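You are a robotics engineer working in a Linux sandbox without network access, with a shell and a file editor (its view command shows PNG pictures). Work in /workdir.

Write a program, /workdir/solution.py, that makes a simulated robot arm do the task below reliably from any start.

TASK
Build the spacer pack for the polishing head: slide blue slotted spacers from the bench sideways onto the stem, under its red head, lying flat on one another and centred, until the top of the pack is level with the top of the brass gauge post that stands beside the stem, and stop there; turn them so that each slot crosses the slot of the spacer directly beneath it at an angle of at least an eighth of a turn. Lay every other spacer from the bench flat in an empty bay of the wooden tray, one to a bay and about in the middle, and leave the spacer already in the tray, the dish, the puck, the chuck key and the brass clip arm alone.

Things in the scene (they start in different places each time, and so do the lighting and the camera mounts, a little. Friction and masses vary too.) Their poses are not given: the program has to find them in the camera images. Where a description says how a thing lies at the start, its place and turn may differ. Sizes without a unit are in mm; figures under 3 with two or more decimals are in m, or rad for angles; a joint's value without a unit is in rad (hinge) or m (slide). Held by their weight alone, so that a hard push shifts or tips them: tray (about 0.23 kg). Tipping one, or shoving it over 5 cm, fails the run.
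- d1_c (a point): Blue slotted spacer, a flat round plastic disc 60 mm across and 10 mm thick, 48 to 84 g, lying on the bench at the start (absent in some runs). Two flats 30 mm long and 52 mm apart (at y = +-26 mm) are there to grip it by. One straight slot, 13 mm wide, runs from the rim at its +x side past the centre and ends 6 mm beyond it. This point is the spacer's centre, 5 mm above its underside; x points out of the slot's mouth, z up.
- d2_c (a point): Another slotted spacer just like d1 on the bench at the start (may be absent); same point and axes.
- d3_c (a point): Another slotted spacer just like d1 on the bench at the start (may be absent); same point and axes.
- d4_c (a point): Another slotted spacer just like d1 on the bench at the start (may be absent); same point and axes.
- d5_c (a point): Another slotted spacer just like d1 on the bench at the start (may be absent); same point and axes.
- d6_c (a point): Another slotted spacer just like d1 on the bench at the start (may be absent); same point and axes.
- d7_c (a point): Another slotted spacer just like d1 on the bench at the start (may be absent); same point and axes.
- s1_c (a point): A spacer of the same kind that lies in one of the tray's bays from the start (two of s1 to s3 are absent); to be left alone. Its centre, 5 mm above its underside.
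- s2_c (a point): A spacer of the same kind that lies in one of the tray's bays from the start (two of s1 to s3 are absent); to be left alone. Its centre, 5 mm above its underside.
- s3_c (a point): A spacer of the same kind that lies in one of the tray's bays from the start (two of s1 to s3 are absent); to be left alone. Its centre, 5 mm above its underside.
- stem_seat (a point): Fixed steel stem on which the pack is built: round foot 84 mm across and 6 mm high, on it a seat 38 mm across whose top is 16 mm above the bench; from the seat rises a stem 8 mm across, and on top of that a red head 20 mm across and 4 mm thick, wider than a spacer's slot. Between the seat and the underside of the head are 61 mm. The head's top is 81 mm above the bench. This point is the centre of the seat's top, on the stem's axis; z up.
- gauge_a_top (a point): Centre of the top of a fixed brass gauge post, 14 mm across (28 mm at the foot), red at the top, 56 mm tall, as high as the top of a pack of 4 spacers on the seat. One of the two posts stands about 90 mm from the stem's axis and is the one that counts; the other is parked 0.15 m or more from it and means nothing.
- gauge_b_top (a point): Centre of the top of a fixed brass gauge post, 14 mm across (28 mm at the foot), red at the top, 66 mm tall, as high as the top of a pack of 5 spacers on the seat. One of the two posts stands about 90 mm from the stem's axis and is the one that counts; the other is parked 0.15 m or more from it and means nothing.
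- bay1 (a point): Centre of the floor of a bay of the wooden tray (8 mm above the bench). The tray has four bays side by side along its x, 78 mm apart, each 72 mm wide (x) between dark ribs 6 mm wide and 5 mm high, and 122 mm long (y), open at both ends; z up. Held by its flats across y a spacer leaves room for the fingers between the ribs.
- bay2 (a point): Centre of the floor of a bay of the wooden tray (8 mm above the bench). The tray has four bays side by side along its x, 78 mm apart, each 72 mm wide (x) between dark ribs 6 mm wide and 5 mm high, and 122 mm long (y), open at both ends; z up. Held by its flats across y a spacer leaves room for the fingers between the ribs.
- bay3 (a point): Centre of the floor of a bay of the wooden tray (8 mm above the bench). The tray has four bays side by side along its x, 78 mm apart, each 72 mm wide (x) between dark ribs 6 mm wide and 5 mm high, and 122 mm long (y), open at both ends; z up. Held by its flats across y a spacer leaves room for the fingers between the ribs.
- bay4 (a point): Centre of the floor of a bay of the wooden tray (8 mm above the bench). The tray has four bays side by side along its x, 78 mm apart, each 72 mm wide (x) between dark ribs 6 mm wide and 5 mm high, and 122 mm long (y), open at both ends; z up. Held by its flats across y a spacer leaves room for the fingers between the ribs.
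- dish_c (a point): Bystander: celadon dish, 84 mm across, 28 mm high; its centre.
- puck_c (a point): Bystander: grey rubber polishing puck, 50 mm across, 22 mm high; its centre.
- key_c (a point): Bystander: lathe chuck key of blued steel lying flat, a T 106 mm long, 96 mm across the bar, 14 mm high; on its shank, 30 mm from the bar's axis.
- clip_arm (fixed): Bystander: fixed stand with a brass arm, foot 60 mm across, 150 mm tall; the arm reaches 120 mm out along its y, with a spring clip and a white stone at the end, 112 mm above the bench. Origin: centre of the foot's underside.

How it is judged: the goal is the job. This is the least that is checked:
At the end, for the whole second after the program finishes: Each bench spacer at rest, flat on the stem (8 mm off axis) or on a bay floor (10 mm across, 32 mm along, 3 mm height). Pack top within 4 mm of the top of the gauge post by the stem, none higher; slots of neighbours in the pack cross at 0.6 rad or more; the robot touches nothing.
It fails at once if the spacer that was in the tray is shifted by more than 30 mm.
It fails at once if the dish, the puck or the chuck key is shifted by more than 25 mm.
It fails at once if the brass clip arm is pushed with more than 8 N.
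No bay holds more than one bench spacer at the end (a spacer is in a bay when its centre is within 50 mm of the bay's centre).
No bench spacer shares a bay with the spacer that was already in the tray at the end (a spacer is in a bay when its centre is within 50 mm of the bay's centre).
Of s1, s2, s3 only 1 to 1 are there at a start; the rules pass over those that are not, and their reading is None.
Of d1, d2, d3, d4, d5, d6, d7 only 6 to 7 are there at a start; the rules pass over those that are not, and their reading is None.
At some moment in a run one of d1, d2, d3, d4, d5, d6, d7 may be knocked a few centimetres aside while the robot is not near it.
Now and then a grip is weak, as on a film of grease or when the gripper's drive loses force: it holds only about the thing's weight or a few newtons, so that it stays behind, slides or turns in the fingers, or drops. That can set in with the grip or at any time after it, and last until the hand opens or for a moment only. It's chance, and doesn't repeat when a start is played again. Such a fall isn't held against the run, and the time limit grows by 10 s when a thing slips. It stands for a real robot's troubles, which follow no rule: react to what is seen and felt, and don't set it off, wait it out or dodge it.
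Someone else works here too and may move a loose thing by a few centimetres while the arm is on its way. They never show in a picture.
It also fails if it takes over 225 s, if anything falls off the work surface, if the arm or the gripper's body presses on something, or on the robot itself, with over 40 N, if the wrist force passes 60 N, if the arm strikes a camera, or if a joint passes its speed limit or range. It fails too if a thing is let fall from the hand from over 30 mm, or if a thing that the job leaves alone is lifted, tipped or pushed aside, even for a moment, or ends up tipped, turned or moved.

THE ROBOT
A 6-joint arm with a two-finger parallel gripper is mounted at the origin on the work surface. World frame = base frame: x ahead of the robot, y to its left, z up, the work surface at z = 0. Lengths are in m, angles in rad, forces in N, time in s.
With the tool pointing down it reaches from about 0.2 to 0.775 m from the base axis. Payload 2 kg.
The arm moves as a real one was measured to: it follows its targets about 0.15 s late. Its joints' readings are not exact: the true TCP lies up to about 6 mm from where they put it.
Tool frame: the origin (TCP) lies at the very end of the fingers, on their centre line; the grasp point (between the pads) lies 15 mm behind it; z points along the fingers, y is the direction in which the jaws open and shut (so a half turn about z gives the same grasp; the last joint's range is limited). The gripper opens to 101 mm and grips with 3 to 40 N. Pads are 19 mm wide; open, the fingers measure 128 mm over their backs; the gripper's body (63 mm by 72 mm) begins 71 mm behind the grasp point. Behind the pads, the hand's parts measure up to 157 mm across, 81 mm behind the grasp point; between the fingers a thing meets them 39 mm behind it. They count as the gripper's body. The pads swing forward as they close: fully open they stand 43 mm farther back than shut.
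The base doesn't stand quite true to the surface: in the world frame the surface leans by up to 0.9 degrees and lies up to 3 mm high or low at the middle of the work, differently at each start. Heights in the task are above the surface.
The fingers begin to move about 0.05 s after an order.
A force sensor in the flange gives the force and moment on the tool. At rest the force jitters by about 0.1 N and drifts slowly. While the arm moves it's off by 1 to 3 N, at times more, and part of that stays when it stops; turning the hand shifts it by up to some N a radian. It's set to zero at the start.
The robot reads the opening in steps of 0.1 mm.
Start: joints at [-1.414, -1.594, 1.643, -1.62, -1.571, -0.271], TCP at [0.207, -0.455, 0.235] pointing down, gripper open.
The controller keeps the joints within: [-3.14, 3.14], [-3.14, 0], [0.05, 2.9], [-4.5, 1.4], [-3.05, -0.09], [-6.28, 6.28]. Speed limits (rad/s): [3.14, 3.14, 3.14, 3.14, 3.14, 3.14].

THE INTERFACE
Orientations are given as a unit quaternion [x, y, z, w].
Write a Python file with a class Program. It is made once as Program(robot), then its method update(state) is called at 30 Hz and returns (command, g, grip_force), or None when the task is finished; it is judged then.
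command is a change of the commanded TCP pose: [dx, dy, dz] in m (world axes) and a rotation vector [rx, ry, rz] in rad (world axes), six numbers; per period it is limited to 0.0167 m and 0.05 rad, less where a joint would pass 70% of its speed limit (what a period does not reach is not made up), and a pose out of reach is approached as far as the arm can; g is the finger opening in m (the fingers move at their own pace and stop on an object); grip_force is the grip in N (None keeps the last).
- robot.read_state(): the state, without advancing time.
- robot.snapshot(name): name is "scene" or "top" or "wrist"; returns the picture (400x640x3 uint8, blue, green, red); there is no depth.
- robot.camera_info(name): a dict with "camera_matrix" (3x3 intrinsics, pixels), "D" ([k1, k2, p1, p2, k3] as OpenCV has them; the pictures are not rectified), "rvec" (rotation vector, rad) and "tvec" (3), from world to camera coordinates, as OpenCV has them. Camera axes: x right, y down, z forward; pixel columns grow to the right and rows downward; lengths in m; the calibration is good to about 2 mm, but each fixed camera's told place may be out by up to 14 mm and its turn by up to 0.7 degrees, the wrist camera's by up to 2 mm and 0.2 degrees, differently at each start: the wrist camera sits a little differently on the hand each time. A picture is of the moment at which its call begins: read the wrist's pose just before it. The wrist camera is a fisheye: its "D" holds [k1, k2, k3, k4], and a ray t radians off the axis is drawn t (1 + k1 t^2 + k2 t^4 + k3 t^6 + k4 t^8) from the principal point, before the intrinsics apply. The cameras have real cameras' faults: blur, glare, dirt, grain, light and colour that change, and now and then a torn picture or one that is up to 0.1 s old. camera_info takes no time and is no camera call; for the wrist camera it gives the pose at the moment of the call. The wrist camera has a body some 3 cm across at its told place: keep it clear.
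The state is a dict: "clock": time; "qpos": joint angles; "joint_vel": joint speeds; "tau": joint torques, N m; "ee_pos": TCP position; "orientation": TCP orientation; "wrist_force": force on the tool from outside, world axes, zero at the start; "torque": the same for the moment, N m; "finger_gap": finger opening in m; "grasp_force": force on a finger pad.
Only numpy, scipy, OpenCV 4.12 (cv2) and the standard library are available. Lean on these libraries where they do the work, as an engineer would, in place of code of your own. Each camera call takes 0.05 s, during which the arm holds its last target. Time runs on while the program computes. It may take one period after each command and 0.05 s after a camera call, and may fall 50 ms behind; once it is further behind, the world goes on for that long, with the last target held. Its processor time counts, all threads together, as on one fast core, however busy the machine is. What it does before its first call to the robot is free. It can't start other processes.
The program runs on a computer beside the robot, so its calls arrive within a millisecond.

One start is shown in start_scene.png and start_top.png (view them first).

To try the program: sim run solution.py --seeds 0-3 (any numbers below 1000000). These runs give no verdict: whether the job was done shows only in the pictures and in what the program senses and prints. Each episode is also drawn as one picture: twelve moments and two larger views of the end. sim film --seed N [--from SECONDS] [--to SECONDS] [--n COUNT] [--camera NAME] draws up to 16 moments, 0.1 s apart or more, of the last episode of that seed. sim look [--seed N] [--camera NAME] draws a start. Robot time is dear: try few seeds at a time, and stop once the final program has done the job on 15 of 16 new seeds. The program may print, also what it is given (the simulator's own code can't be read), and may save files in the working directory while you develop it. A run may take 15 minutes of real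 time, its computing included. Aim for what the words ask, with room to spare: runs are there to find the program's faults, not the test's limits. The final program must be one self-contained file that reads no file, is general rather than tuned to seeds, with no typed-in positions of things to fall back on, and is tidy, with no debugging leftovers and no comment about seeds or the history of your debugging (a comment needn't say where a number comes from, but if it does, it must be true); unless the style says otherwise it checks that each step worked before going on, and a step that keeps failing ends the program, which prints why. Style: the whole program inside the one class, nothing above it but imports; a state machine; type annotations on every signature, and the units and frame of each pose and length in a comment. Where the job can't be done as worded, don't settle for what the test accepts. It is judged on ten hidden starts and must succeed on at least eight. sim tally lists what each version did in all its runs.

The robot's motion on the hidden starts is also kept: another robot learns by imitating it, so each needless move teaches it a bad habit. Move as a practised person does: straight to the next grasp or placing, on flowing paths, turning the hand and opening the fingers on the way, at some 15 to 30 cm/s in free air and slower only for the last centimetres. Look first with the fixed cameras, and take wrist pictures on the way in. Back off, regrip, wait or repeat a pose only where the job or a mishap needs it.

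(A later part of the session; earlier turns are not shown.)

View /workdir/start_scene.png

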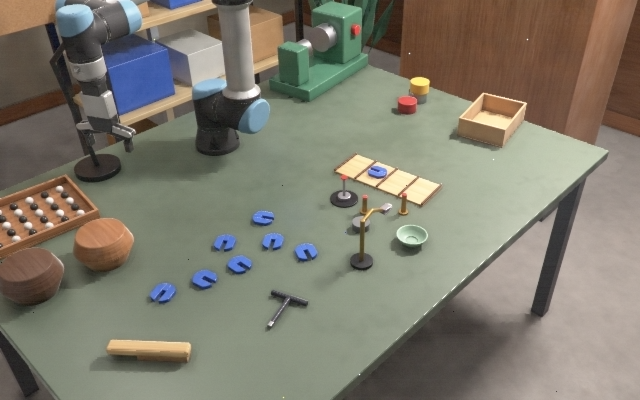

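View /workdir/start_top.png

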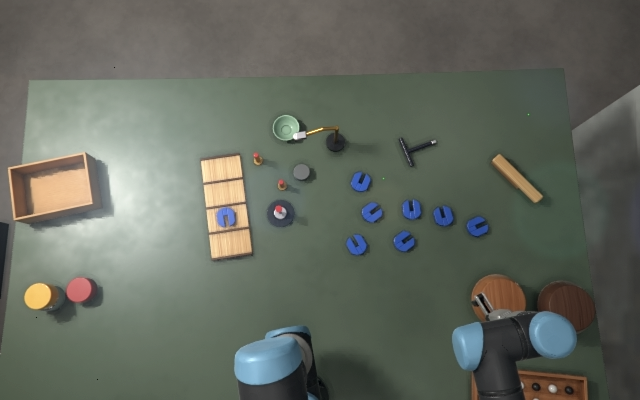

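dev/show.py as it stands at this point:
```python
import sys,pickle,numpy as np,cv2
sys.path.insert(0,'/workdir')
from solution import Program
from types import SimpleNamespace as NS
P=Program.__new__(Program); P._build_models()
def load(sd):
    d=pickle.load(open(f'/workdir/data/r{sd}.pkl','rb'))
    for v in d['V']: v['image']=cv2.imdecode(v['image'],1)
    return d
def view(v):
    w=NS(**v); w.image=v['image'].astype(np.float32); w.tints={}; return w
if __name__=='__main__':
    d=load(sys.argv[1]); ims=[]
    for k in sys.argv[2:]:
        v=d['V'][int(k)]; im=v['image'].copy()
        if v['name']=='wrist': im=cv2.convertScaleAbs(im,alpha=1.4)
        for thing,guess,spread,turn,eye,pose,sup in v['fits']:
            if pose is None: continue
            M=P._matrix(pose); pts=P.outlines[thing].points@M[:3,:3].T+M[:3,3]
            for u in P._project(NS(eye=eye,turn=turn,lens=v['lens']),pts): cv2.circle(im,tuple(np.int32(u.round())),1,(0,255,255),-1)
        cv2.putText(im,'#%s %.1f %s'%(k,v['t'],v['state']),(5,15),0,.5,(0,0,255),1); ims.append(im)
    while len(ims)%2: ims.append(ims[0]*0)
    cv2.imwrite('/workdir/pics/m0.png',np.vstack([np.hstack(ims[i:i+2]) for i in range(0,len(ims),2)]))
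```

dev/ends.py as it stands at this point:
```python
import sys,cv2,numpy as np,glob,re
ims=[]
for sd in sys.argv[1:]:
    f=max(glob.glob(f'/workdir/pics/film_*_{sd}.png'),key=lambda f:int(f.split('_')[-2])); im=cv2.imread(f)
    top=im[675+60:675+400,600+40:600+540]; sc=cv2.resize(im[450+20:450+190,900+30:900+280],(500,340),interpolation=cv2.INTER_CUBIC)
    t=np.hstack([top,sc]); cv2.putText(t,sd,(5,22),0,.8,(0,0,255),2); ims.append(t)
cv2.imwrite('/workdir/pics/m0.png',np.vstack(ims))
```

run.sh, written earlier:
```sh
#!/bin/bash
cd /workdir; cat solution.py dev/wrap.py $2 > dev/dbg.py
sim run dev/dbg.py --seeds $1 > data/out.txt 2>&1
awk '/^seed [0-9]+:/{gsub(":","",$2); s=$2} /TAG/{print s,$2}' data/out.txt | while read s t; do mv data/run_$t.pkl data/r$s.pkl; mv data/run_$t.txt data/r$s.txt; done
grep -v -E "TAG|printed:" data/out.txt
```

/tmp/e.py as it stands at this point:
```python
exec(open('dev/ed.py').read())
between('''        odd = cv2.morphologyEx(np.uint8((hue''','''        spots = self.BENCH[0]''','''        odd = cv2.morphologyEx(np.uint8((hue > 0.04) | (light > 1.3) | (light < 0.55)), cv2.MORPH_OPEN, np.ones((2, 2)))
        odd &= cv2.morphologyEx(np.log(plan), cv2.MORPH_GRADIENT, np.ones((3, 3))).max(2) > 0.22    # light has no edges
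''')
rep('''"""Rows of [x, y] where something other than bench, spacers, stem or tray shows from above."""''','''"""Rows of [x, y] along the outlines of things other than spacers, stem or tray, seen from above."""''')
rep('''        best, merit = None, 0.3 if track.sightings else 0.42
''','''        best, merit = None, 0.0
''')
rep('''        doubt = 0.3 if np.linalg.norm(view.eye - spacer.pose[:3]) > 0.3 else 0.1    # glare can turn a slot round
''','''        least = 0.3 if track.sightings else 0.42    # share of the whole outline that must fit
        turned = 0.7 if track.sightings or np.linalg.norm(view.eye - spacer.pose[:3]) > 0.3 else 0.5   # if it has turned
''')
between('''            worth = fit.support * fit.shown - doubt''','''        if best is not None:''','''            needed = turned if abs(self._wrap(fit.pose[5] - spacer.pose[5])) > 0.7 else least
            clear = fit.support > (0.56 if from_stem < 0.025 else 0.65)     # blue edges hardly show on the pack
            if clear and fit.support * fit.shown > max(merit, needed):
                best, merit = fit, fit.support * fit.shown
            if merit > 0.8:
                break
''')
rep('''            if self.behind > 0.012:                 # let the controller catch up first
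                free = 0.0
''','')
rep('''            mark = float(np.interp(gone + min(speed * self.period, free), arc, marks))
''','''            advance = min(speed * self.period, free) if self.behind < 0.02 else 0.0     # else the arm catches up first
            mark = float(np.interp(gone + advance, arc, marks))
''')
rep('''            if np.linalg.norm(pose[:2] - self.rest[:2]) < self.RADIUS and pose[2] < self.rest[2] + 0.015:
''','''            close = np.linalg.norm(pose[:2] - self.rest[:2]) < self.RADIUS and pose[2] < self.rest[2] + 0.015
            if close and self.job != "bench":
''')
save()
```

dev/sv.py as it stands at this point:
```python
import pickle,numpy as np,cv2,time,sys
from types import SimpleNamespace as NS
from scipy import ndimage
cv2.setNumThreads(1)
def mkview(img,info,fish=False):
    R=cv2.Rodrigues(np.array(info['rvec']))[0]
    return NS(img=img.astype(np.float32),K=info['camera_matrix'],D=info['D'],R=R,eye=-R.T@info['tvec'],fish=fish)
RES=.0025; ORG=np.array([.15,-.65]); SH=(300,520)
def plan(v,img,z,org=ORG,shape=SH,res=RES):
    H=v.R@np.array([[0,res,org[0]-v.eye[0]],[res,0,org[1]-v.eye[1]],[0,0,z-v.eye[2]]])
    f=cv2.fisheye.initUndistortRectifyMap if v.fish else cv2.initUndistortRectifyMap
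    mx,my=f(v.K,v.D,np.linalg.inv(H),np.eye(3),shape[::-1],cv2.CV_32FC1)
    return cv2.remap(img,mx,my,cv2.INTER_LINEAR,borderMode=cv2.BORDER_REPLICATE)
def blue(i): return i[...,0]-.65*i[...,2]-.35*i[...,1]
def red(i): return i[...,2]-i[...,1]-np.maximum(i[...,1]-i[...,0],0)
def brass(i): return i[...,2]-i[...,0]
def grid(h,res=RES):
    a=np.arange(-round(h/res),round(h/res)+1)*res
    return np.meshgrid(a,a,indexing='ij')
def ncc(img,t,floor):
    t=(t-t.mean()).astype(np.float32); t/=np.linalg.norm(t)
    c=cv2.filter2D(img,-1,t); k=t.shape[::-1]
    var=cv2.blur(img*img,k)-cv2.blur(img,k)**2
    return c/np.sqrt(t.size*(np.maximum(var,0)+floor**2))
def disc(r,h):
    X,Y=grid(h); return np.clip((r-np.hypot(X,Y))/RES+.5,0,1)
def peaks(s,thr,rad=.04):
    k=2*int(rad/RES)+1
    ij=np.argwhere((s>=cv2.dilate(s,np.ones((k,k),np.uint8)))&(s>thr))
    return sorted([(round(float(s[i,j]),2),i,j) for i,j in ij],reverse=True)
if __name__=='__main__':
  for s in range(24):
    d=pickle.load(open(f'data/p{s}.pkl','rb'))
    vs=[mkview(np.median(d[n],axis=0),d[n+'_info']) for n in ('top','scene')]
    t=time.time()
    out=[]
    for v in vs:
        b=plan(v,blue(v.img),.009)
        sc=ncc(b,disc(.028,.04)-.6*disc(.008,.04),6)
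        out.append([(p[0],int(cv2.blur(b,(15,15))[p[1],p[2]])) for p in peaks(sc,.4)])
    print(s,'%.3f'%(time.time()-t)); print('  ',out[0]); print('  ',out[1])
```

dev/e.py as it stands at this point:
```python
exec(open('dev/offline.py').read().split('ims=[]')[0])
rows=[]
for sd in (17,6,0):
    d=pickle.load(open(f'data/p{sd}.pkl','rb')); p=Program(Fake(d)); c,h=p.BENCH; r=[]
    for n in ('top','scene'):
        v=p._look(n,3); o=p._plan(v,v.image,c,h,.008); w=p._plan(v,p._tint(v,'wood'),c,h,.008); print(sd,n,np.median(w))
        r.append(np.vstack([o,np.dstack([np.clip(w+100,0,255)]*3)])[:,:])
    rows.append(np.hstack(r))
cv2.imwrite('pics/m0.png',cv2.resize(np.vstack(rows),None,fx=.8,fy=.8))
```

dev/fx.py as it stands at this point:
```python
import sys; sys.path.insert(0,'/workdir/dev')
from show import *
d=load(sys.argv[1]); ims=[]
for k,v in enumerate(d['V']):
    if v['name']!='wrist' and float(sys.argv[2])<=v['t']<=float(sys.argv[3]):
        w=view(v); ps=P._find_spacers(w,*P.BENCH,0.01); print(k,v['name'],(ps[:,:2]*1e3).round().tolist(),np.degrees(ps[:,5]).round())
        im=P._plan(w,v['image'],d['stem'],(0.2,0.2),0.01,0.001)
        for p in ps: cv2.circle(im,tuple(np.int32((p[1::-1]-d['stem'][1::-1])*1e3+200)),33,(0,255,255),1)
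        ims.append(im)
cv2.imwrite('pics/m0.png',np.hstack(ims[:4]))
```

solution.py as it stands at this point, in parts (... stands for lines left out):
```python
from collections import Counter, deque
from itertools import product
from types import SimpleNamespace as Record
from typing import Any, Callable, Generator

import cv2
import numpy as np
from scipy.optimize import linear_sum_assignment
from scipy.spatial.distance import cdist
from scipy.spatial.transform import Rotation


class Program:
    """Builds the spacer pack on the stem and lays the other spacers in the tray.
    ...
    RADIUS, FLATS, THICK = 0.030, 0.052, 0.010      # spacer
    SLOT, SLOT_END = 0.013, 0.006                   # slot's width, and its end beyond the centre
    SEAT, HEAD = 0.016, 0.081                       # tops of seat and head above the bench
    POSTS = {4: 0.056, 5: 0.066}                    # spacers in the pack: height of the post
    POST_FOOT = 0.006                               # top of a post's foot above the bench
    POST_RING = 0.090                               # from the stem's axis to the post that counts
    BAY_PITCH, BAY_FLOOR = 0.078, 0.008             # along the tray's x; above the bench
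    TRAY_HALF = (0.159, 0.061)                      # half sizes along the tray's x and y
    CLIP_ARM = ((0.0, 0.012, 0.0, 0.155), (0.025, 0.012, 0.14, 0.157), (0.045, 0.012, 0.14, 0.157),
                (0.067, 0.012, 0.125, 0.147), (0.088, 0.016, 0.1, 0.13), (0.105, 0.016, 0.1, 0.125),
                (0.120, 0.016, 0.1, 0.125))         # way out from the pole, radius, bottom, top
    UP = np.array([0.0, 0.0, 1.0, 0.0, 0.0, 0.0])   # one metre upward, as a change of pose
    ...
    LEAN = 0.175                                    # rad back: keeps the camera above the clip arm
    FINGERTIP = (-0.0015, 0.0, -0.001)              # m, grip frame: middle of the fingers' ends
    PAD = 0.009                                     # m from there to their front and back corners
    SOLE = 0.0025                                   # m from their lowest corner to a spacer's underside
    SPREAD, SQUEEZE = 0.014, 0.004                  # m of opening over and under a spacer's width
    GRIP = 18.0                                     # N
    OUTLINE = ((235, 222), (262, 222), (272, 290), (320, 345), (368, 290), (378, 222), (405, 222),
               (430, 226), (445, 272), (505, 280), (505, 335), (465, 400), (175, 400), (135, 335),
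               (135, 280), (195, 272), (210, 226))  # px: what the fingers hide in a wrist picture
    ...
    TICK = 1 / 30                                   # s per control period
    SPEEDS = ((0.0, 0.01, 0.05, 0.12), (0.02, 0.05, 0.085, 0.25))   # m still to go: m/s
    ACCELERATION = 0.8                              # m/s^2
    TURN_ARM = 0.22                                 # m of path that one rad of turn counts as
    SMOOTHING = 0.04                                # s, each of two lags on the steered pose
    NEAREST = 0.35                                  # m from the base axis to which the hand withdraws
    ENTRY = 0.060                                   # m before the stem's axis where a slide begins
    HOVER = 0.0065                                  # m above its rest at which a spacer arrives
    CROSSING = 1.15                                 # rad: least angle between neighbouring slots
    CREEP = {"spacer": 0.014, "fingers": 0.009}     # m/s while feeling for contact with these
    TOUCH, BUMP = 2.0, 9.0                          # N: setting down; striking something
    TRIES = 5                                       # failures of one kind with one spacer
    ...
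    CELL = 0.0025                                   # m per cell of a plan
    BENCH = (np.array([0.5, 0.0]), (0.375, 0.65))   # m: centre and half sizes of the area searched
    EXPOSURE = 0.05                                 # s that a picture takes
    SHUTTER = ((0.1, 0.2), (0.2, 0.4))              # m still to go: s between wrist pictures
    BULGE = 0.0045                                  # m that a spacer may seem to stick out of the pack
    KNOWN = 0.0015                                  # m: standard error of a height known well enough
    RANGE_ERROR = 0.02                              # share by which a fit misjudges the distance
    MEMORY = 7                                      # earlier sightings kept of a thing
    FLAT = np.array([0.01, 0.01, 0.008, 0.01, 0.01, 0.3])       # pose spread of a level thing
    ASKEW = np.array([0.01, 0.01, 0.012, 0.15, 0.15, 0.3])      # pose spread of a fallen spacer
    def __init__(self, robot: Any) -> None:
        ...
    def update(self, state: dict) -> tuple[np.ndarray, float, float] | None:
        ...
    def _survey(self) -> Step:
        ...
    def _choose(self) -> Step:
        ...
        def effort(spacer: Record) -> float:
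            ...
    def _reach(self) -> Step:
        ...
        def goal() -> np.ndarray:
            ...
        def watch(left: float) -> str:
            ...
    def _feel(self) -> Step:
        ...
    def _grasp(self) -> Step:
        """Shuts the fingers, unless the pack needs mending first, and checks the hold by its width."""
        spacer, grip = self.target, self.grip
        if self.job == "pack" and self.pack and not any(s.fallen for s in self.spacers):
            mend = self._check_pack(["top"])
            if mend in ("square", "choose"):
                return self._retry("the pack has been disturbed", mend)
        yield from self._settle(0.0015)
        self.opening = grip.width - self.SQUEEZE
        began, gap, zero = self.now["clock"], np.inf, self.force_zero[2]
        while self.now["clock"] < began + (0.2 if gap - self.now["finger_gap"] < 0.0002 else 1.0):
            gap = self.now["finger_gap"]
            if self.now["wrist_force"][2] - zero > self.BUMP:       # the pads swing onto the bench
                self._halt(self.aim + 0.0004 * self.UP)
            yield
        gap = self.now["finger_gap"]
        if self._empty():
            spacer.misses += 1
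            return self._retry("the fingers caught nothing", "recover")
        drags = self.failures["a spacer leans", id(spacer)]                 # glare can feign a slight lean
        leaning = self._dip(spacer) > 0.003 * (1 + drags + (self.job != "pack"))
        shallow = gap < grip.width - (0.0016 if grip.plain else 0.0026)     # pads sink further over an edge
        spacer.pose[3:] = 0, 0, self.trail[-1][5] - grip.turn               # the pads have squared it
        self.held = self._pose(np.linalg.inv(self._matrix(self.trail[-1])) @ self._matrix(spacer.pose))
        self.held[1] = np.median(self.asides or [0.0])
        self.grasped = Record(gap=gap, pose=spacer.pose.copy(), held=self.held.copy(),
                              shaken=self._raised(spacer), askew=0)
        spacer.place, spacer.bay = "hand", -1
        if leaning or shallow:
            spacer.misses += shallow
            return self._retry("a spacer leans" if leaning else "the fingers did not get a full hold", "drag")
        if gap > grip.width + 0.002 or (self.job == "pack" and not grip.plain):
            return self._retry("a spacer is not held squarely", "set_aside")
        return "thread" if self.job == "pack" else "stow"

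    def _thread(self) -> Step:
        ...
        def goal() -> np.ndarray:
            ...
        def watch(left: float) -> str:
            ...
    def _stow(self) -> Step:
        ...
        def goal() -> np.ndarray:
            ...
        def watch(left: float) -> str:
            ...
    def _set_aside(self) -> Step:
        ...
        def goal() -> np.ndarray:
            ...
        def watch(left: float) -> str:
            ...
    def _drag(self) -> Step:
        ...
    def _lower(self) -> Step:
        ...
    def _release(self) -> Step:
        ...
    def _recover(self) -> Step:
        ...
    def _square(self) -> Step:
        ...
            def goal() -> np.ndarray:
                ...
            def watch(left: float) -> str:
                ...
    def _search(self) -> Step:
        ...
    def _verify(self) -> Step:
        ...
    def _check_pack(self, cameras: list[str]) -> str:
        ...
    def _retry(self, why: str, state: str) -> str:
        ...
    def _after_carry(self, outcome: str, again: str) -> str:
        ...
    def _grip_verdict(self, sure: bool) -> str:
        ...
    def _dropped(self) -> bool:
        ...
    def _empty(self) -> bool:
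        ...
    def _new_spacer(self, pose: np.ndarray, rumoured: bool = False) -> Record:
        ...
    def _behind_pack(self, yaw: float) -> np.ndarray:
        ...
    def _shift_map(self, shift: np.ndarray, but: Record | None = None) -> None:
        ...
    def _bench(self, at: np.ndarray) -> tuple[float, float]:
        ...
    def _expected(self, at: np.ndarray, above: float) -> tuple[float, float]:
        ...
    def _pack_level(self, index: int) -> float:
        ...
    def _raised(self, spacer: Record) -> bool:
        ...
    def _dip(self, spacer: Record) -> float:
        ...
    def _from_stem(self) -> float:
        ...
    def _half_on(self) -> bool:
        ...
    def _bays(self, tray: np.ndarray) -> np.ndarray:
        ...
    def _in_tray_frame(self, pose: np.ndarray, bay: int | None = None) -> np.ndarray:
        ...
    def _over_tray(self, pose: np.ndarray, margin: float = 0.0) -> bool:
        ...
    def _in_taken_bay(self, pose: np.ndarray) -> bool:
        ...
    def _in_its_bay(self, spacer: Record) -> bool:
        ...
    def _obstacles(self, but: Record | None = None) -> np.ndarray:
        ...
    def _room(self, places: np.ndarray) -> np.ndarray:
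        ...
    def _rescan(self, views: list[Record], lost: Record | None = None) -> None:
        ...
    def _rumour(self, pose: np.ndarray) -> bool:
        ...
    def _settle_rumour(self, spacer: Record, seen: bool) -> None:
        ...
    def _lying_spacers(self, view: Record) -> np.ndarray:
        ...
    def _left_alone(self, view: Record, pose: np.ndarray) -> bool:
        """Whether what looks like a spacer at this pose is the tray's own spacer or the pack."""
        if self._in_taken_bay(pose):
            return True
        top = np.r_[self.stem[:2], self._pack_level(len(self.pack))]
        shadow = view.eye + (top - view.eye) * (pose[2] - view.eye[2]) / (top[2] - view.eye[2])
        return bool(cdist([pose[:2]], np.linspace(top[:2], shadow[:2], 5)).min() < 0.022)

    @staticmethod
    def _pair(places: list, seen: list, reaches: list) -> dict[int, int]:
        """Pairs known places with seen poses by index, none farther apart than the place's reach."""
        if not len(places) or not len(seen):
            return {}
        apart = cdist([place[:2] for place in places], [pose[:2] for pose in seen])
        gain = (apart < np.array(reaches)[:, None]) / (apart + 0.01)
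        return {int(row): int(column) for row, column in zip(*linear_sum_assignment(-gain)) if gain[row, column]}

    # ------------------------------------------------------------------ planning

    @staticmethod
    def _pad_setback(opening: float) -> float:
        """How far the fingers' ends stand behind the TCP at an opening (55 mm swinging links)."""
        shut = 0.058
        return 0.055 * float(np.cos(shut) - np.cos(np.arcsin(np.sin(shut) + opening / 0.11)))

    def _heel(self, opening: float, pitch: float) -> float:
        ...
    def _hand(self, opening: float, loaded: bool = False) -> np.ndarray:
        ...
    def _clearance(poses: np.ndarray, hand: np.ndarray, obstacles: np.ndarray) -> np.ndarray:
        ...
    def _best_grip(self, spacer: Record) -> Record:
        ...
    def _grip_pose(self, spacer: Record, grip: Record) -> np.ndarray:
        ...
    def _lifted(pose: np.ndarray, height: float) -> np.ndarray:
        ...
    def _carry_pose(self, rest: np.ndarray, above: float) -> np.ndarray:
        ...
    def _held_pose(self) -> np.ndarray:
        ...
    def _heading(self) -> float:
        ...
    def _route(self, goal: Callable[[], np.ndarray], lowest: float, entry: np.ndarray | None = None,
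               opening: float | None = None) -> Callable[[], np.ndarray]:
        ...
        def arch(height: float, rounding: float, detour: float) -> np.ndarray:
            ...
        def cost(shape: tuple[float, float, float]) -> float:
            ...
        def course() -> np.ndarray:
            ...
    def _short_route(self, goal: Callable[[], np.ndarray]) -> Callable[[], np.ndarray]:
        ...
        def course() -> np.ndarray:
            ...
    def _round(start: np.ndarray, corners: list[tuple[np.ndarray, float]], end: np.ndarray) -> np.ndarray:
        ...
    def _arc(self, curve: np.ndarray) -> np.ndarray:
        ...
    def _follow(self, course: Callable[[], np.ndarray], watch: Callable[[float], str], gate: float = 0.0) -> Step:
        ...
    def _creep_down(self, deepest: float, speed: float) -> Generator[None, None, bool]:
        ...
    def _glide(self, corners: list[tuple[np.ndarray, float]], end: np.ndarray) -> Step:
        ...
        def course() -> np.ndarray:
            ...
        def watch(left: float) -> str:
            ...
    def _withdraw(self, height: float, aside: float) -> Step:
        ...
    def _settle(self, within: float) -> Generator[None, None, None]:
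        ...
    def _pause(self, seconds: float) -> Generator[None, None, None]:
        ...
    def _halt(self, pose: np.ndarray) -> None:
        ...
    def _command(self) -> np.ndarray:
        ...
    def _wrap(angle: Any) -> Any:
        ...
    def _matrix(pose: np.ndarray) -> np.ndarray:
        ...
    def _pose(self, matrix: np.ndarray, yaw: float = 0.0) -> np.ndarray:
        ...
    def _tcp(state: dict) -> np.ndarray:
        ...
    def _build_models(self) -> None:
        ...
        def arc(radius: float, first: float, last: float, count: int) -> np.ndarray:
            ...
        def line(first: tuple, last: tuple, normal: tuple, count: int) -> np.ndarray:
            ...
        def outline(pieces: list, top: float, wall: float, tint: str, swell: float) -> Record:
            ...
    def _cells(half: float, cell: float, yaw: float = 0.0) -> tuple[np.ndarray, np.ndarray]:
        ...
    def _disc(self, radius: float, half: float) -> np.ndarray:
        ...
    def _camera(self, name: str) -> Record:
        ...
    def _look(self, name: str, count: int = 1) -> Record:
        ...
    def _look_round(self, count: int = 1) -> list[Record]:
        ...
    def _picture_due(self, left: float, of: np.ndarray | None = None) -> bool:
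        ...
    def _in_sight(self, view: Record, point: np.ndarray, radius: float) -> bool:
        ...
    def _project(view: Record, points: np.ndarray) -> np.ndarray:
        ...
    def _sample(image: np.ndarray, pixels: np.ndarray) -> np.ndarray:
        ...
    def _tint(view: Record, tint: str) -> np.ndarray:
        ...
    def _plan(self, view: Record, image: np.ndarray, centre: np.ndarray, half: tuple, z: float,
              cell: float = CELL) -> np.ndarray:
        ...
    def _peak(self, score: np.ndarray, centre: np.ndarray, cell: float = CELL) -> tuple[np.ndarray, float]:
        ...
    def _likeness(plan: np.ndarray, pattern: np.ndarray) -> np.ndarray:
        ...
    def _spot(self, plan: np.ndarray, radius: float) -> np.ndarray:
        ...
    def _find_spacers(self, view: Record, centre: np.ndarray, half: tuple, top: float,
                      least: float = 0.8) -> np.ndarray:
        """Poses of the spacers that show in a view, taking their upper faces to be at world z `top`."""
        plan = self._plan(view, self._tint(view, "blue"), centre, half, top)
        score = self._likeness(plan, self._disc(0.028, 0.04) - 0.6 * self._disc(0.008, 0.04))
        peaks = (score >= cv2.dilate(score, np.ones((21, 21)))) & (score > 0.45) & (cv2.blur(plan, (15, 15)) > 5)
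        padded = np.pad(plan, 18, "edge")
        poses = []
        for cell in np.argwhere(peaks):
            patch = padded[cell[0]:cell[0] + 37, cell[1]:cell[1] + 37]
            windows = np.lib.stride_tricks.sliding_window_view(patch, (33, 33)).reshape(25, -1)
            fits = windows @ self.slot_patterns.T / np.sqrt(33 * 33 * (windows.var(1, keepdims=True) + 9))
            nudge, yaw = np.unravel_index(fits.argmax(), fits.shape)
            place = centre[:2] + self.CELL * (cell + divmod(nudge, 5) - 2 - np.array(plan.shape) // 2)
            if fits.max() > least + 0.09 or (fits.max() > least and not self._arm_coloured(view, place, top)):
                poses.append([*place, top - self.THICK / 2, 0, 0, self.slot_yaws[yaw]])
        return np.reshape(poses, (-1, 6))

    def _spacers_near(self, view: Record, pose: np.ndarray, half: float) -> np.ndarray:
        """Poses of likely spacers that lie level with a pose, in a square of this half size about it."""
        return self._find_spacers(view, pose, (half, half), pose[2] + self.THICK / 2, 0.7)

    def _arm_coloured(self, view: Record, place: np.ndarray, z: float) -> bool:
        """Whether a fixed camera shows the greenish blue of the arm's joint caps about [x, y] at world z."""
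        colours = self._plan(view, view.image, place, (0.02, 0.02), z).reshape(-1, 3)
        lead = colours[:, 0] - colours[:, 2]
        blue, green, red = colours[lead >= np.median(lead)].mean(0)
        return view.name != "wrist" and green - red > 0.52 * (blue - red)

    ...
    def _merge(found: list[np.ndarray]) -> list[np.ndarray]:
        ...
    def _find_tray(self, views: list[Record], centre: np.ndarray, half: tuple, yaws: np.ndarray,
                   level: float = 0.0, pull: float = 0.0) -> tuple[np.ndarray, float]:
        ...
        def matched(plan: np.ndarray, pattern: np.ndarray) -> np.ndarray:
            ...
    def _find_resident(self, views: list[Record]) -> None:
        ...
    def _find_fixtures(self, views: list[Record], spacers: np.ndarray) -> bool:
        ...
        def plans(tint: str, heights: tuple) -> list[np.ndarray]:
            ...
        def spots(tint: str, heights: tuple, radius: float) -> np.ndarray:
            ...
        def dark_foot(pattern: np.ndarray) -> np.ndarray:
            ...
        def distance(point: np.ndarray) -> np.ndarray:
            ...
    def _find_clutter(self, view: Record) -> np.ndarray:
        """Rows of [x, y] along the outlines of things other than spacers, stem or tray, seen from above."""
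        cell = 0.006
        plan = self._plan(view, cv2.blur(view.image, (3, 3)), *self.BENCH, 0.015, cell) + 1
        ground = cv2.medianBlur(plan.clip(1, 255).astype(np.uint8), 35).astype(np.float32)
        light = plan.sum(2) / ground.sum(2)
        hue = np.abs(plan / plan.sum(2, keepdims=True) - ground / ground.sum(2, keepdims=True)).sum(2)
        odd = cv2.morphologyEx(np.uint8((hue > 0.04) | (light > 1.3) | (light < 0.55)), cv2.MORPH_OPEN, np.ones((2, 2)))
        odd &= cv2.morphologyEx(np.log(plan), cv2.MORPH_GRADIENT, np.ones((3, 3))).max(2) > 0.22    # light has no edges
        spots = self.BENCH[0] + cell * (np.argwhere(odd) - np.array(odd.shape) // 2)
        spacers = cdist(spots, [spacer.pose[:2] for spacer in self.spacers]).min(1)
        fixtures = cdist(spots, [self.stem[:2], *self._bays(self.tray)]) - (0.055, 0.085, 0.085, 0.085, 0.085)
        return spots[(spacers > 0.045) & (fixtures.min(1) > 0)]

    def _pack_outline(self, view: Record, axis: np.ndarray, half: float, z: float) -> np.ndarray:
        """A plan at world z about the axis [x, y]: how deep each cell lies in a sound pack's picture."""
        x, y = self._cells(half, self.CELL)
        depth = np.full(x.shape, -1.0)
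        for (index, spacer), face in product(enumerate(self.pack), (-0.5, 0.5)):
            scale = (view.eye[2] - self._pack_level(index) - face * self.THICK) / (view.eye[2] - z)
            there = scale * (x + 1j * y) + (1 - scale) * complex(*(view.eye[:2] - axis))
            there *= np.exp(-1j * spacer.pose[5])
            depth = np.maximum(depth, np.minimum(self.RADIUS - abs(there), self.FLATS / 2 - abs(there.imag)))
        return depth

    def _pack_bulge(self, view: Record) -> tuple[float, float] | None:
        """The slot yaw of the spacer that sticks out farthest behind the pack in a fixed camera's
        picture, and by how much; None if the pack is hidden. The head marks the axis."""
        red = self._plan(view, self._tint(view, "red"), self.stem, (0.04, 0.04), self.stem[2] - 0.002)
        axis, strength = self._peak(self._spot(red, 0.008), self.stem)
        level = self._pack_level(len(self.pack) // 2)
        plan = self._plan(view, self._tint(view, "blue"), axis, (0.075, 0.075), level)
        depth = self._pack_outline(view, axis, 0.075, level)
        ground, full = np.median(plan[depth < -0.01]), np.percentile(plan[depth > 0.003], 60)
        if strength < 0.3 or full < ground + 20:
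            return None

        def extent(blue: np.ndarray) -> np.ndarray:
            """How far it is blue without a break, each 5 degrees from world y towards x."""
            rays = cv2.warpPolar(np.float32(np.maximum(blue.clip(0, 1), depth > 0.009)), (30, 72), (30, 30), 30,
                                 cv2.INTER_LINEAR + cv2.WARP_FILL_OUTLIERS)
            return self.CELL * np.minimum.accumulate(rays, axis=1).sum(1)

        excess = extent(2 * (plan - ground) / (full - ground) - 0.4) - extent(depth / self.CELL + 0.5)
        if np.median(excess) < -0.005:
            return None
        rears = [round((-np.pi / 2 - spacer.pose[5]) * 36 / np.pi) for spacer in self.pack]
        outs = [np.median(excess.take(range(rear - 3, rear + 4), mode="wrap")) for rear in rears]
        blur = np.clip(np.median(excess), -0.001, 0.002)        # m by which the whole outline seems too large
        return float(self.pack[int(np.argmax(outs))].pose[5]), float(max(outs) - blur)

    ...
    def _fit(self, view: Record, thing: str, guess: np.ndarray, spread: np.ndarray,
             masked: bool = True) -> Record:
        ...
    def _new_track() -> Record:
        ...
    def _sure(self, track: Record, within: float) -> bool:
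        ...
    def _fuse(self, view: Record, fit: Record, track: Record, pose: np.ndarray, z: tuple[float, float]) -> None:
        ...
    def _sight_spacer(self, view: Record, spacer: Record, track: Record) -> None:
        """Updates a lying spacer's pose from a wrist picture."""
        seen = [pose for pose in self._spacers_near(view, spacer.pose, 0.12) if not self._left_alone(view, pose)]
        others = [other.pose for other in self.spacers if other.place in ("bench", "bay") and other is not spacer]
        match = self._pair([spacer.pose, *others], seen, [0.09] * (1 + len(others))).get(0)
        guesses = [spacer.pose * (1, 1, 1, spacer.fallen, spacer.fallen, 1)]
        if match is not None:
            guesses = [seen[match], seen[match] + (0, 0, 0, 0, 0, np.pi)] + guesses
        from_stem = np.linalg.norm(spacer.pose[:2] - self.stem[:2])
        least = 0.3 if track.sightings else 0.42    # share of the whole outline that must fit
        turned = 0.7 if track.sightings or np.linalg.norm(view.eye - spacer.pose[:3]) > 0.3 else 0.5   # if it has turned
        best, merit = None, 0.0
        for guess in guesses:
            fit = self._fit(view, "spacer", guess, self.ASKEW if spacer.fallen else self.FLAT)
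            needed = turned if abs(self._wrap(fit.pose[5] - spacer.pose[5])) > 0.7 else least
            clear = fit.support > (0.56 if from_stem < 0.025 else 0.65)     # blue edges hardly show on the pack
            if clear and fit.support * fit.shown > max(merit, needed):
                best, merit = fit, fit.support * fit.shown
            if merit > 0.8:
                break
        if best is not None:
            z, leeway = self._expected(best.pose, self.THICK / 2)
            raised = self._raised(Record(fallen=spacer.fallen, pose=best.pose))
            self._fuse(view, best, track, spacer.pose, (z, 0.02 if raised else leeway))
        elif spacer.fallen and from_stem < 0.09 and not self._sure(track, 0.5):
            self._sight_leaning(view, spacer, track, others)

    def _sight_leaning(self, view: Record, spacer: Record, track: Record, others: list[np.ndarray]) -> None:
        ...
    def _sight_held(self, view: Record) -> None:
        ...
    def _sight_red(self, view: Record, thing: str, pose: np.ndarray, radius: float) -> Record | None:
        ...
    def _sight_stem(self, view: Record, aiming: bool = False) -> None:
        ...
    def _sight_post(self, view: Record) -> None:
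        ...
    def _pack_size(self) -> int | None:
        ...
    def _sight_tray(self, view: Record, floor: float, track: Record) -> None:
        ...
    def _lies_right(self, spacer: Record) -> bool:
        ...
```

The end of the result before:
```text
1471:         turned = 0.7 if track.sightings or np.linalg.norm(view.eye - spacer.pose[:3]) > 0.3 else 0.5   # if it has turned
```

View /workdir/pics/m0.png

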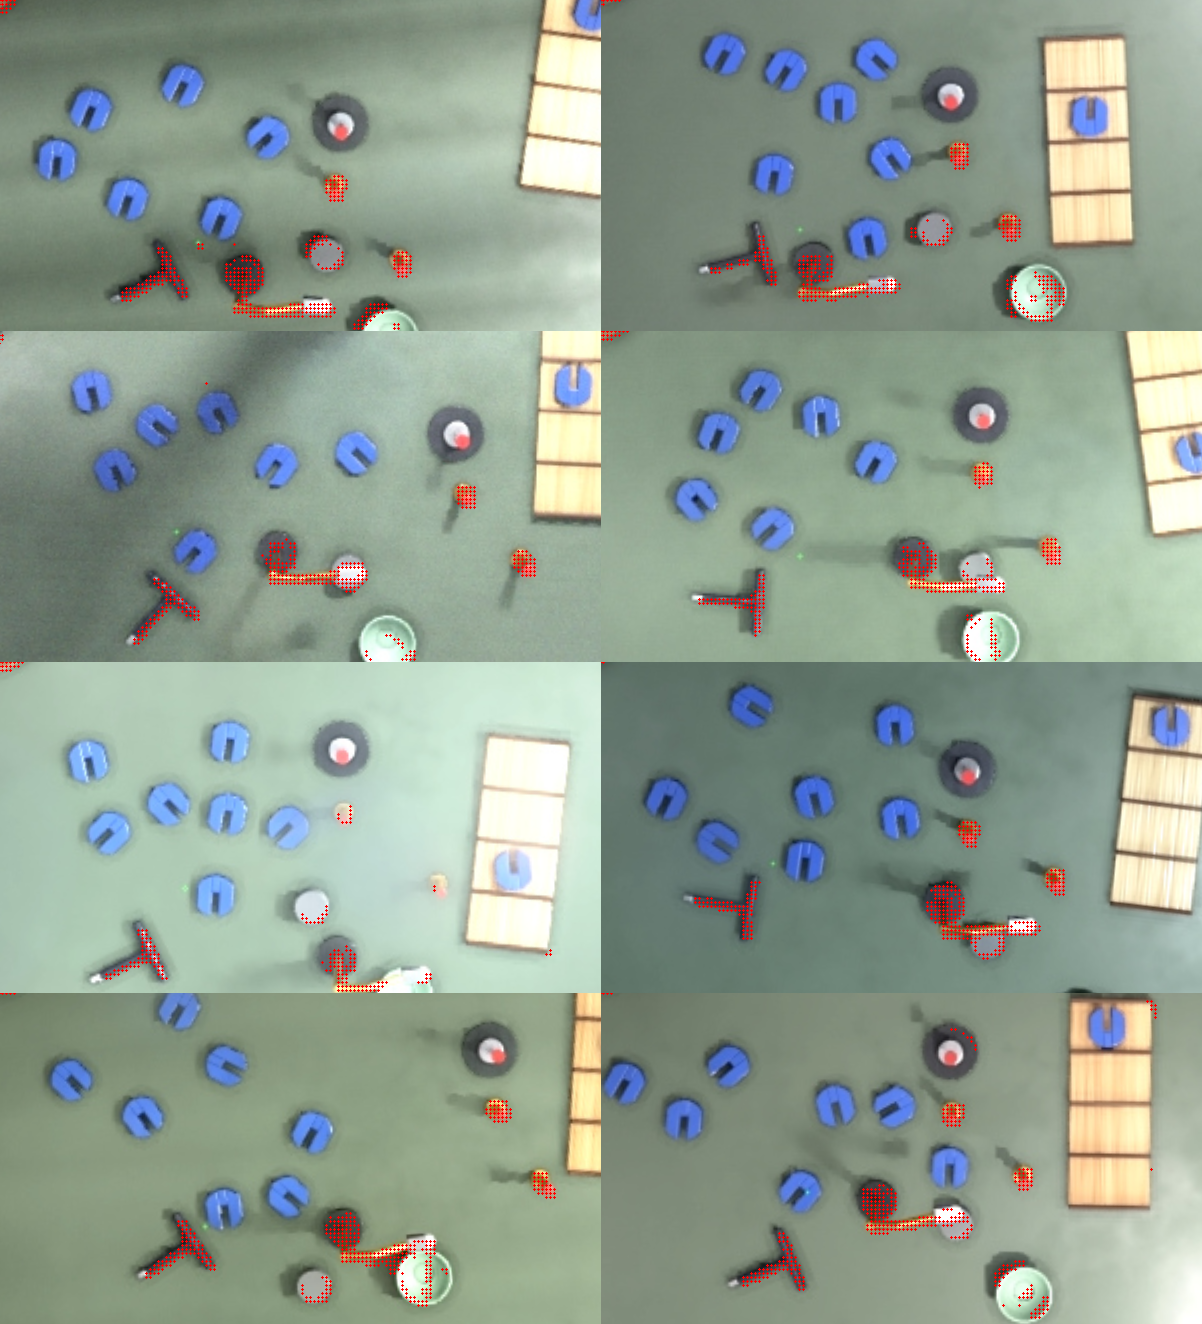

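```bash
cd /workdir && cat > /tmp/e.py <<'EOF'
exec(open('dev/ed.py').read())
between('''        odd = cv2.morphologyEx(np.uint8((hue''','''    def _pack_outline(''','''        odd = ndimage.binary_opening((hue > 0.04) | (light > 1.3) | (light < 0.55), np.ones((2, 2)))
        spots = self.BENCH[0] + cell * (np.argwhere(odd) - np.array(odd.shape) // 2)
        spacers = cdist(spots, [spacer.pose[:2] for spacer in self.spacers]).min(1)
        fixtures = cdist(spots, [self.stem[:2], *self._bays(self.tray)]) - (0.055, 0.085, 0.085, 0.085, 0.085)
        apart = (spacers > 0.045) & (fixtures.min(1) > 0)
        odd[odd.nonzero()] = apart
        patches = ndimage.label(odd)[0][odd]
        sharp = cv2.morphologyEx(np.log(plan), cv2.MORPH_GRADIENT, np.ones((3, 3))).max(2)[odd] > 0.2
        return spots[apart][np.bincount(patches, sharp)[patches] > 4]       # a patch of light has no sharp edge

''')
rep('''"""Rows of [x, y] along the outlines of things other than spacers, stem or tray, seen from above."""''','''"""Rows of [x, y] where something other than bench, spacers, stem or tray shows from above."""''')
rep('''from scipy.optimize''','''from scipy import ndimage
from scipy.optimize''')
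rep('''        turned = 0.7 if track.sightings or np.linalg.norm(view.eye - spacer.pose[:3]) > 0.3 else 0.5   # if it has turned
''','''        far = np.linalg.norm(view.eye - spacer.pose[:3]) > 0.3
        turned = 0.7 if track.sightings or far else 0.5     # that share, if the slot is to point elsewhere
''')
save()
EOF
python3 /tmp/e.py; awk 'length>120{print FNR": "$0}' solution.py; python3 - <<'EOF'
import sys; sys.path.insert(0,'dev')
from show import *
ims=[]
for sd in (1002,206,207,205,0,200,4,137):
    d=load(sd); v=d['V'][0]; w=view(v); c=np.array([.55,-.1]); im=P._plan(w,v['image'],c,(0.27,0.45),0.015,0.0015)
    P.spacers=[NS(pose=p) for p in P._find_spacers(w,*P.BENCH,0.01)]; P.stem=d['stem']; P.tray=d['tray']
    for p in P._find_clutter(w): cv2.circle(im,tuple(np.int32((p[::-1]-c[::-1])/.0015+(300,180))),1,(0,0,255),-1)
    ims.append(im[30:])
cv2.imwrite('pics/m0.png',np.vstack([np.hstack(ims[i:i+2]) for i in (0,2,4,6)]))
EOF
```

View /workdir/pics/m0.png

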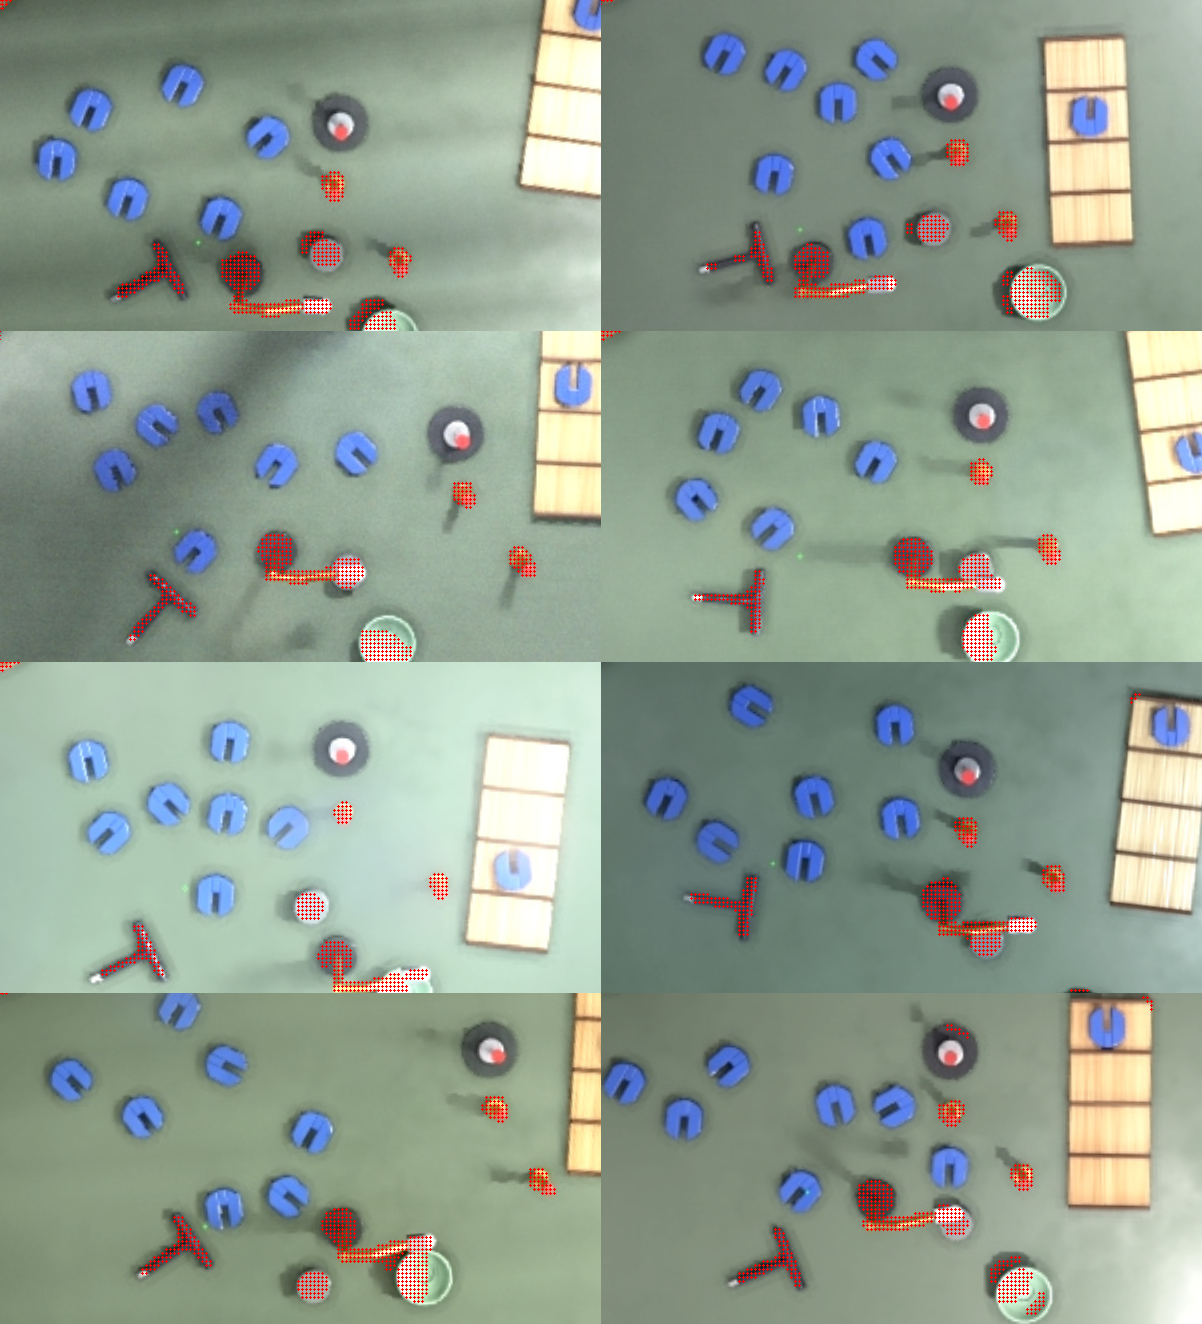

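```bash
cd /workdir && sim run solution.py --seeds 1004-1007 && python3 dev/ends.py 1004 1005 1006 1007
```

View /workdir/pics/m0.png

```text
seed 1004: ran (62.38 s, 0.33 s of it while the program computed)
  peaks (forces smoothed over 0.04 s; joint_speed as a share of its limit): {'wrist_N': 13.56, 'joint_speed': 0.43}; upsets: ['d1 was moved 32 mm at 2.8 s', 'd7 knocked at 7.8 s']
  printed:
    a spacer lies 0.039 m from where it was
    a spacer lies 0.033 m from where it was
    done: 4 on the stem, 3 in the tray
seed 1005: ran (51.44 s, 0.31 s of it while the program computed)
  peaks (forces smoothed over 0.04 s; joint_speed as a share of its limit): {'wrist_N': 15.45, 'joint_speed': 0.34}
  printed:
    done: 5 on the stem, 1 in the tray
seed 1006: ran (60.08 s, 0.34 s of it while the program computed)
  peaks (forces smoothed over 0.04 s; joint_speed as a share of its limit): {'wrist_N': 18.52, 'joint_speed': 0.36}; upsets: ['d1 was moved 27 mm at 5.7 s', 'd4 knocked at 30.3 s']
  printed:
    a spacer lies 0.026 m from where it was
    done: 4 on the stem, 3 in the tray
seed 1007: ran (42.73 s, 0.34 s of it while the program computed)
  peaks (forces smoothed over 0.04 s; joint_speed as a share of its limit): {'wrist_N': 14.67, 'joint_speed': 0.45}; upsets: ['d1 was moved 19 mm at 1.5 s', 'd2 knocked at 19.3 s']
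  printed:
    a spacer lies 0.019 m from where it was
    17.6 s: the pack has been disturbed
    23.6 s: the pack has been disturbed
    29.5 s: the pack has been disturbed
    35.3 s: the pack has been disturbed
    giving up after 5 tries: the pack has been disturbed
seed 1004 drawn, picture: /workdir/pics/film_69_1004.png
seed 1005 drawn, picture: /workdir/pics/film_69_1005.png
seed 1006 drawn, picture: /workdir/pics/film_69_1006.png
seed 1007 drawn, picture: /workdir/pics/film_69_1007.png
4 run
```

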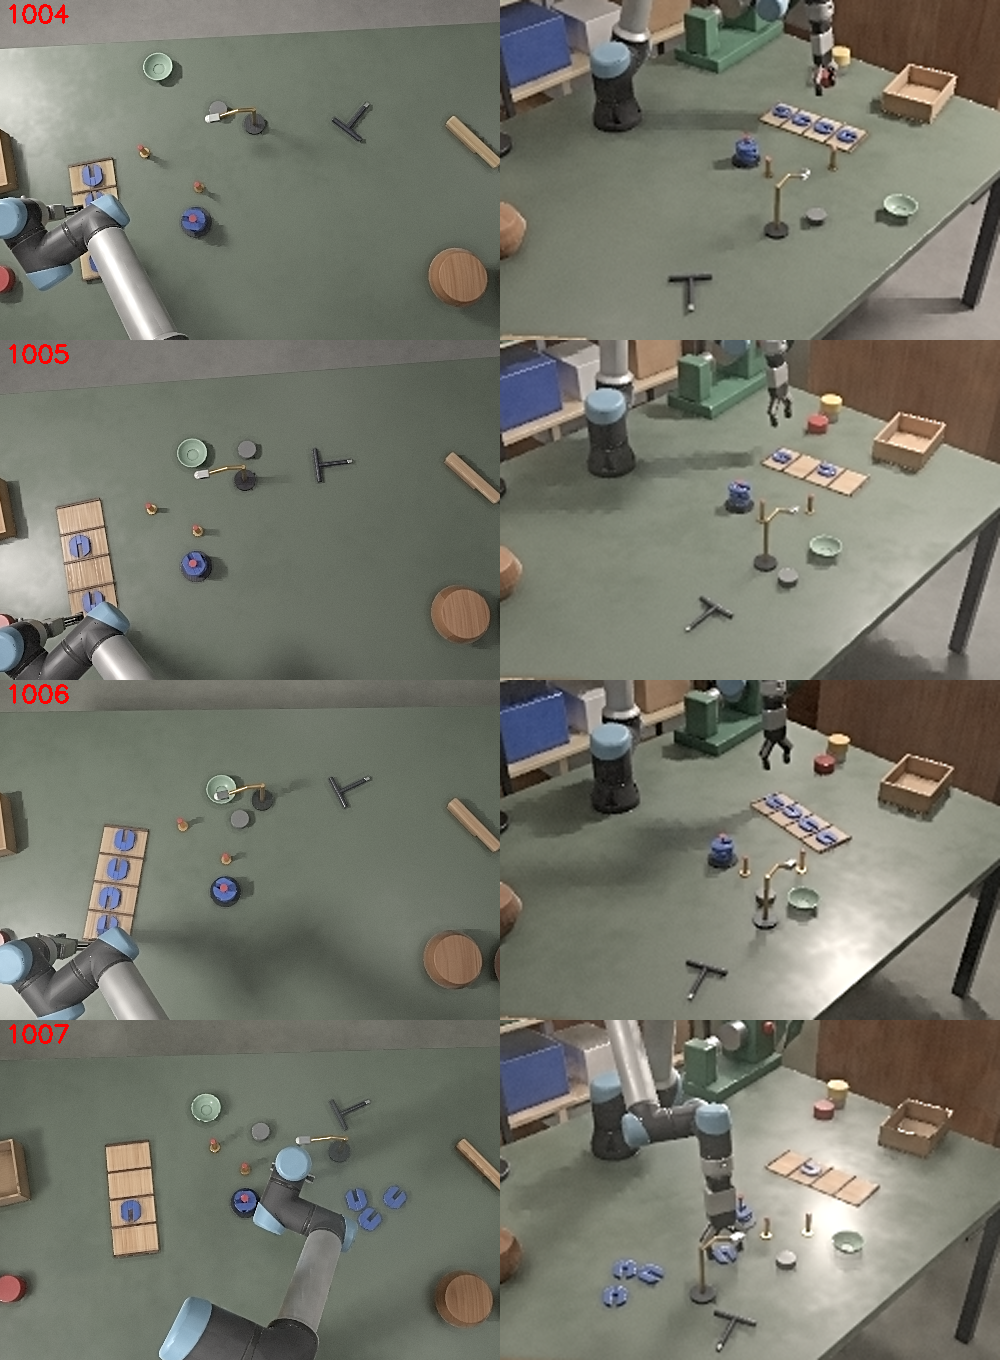

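```bash
cd /workdir && cat > /tmp/e.py <<'EOF'
exec(open('dev/ed.py').read())
between('''    def _arm_coloured(''','''    @staticmethod
    def _merge(''','''    def _arm_caps(self, view: Record, centre: np.ndarray, half: float, z: float) -> np.ndarray:
        """A plan at world z of where a fixed camera shows the arm's joint caps, whose blue is greener."""
        blue, green, red = cv2.split(self._plan(view, view.image, centre, (half, half), z))
        caps = (blue - red > 25) & (green - red > 0.52 * (blue - red)) & (blue > green) & (view.name != "wrist")
        return ndimage.binary_opening(caps, np.ones((3, 3)))

''')
rep('''            if fits.max() > least + 0.09 or (fits.max() > least and not self._arm_coloured(view, place, top)):
''','''            if fits.max() > least + 0.09 * (self._arm_caps(view, place, 0.02, top).mean() > 0.25):
''')
rep('''        if strength < 0.3 or full < ground + 20:
''','''        caps = self._arm_caps(view, axis, 0.075, level) & (depth < 0) & (depth > -0.02)
        if strength < 0.3 or full < ground + 20 or caps.any():
''')
rep('''        if self.job == "pack" and self.pack and not any(s.fallen for s in self.spacers):
''','''        mended = self.failures["the pack has been disturbed", id(spacer)]
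        if self.job == "pack" and self.pack and not mended and not any(s.fallen for s in self.spacers):
''')
save()
EOF
python3 /tmp/e.py; dev/run.sh 1007; grep -E "BULGE" data/r1007.txt; cat > dev/caps.py <<'EOF'
import sys; sys.path.insert(0,'/workdir/dev')
from show import *
ims=[]
for sd in sys.argv[1:]:
    d=load(sd); 
    for v in d['V']:
        if v['name']!='wrist' and v['state'] in('grasp','verify'):
            w=view(v); z=d['stem'][2]-0.045; c=P._arm_caps(w,d['stem'],0.075,z)
            if c.any():
                im=P._plan(w,v['image'],d['stem'],(0.075,0.075),z); im2=im.copy(); im2[c]=(0,0,255)
                ims.append(cv2.resize(np.hstack([im,im2]),None,fx=2,fy=2)); cv2.putText(ims[-1],sd+v['name'],(2,12),0,.4,(0,255,255),1)
print(len(ims)); ims=ims[:40]
while len(ims)%5: ims.append(ims[0]*0)
cv2.imwrite('pics/m0.png',np.vstack([np.hstack(ims[i:i+5]) for i in range(0,len(ims),5)]))
EOF
python3 dev/caps.py 1007 1002 0 3 4 5 110 113 137 200 201 202 203 204 205 206 207
```

View /workdir/pics/m0.png

```text
seed 1007: ran (50.38 s, 0.57 s of it while the program computed)
  peaks (forces smoothed over 0.04 s; joint_speed as a share of its limit): {'wrist_N': 12.68, 'joint_speed': 0.42}; upsets: ['d1 was moved 19 mm at 1.5 s', 'd2 knocked at 19.3 s']
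    a spacer lies 0.019 m from where it was
    a spacer lies 0.050 m from where it was
    done: 4 on the stem, 2 in the tray
    post [54.9 55.3 55.9 55.6 55.6 54.  57.3 57.  57.  56.4 56.9 57.4 59.8 56.4 55.3] 4
    behind max 24.7 cpu max 128
    soundings [1. 0. 0. 0. 0. 0.] res [-0.  -0.  -0.1 -0.3  0.2 -0. ] pack yaw [ 28.  94. -17.  51.] off [1.7 2.7 4.6 1.1]
seed 1007 drawn, picture: /workdir/pics/film_70_1007.png
1 run
10.71 BULGE #28 top 1 28 -0.4
17.43 BULGE #47 top 2 None
23.94 BULGE #66 top 3 None
48.59 BULGE #113 top 4 None
48.59 BULGE #114 scene 4 94 2.2
29
```

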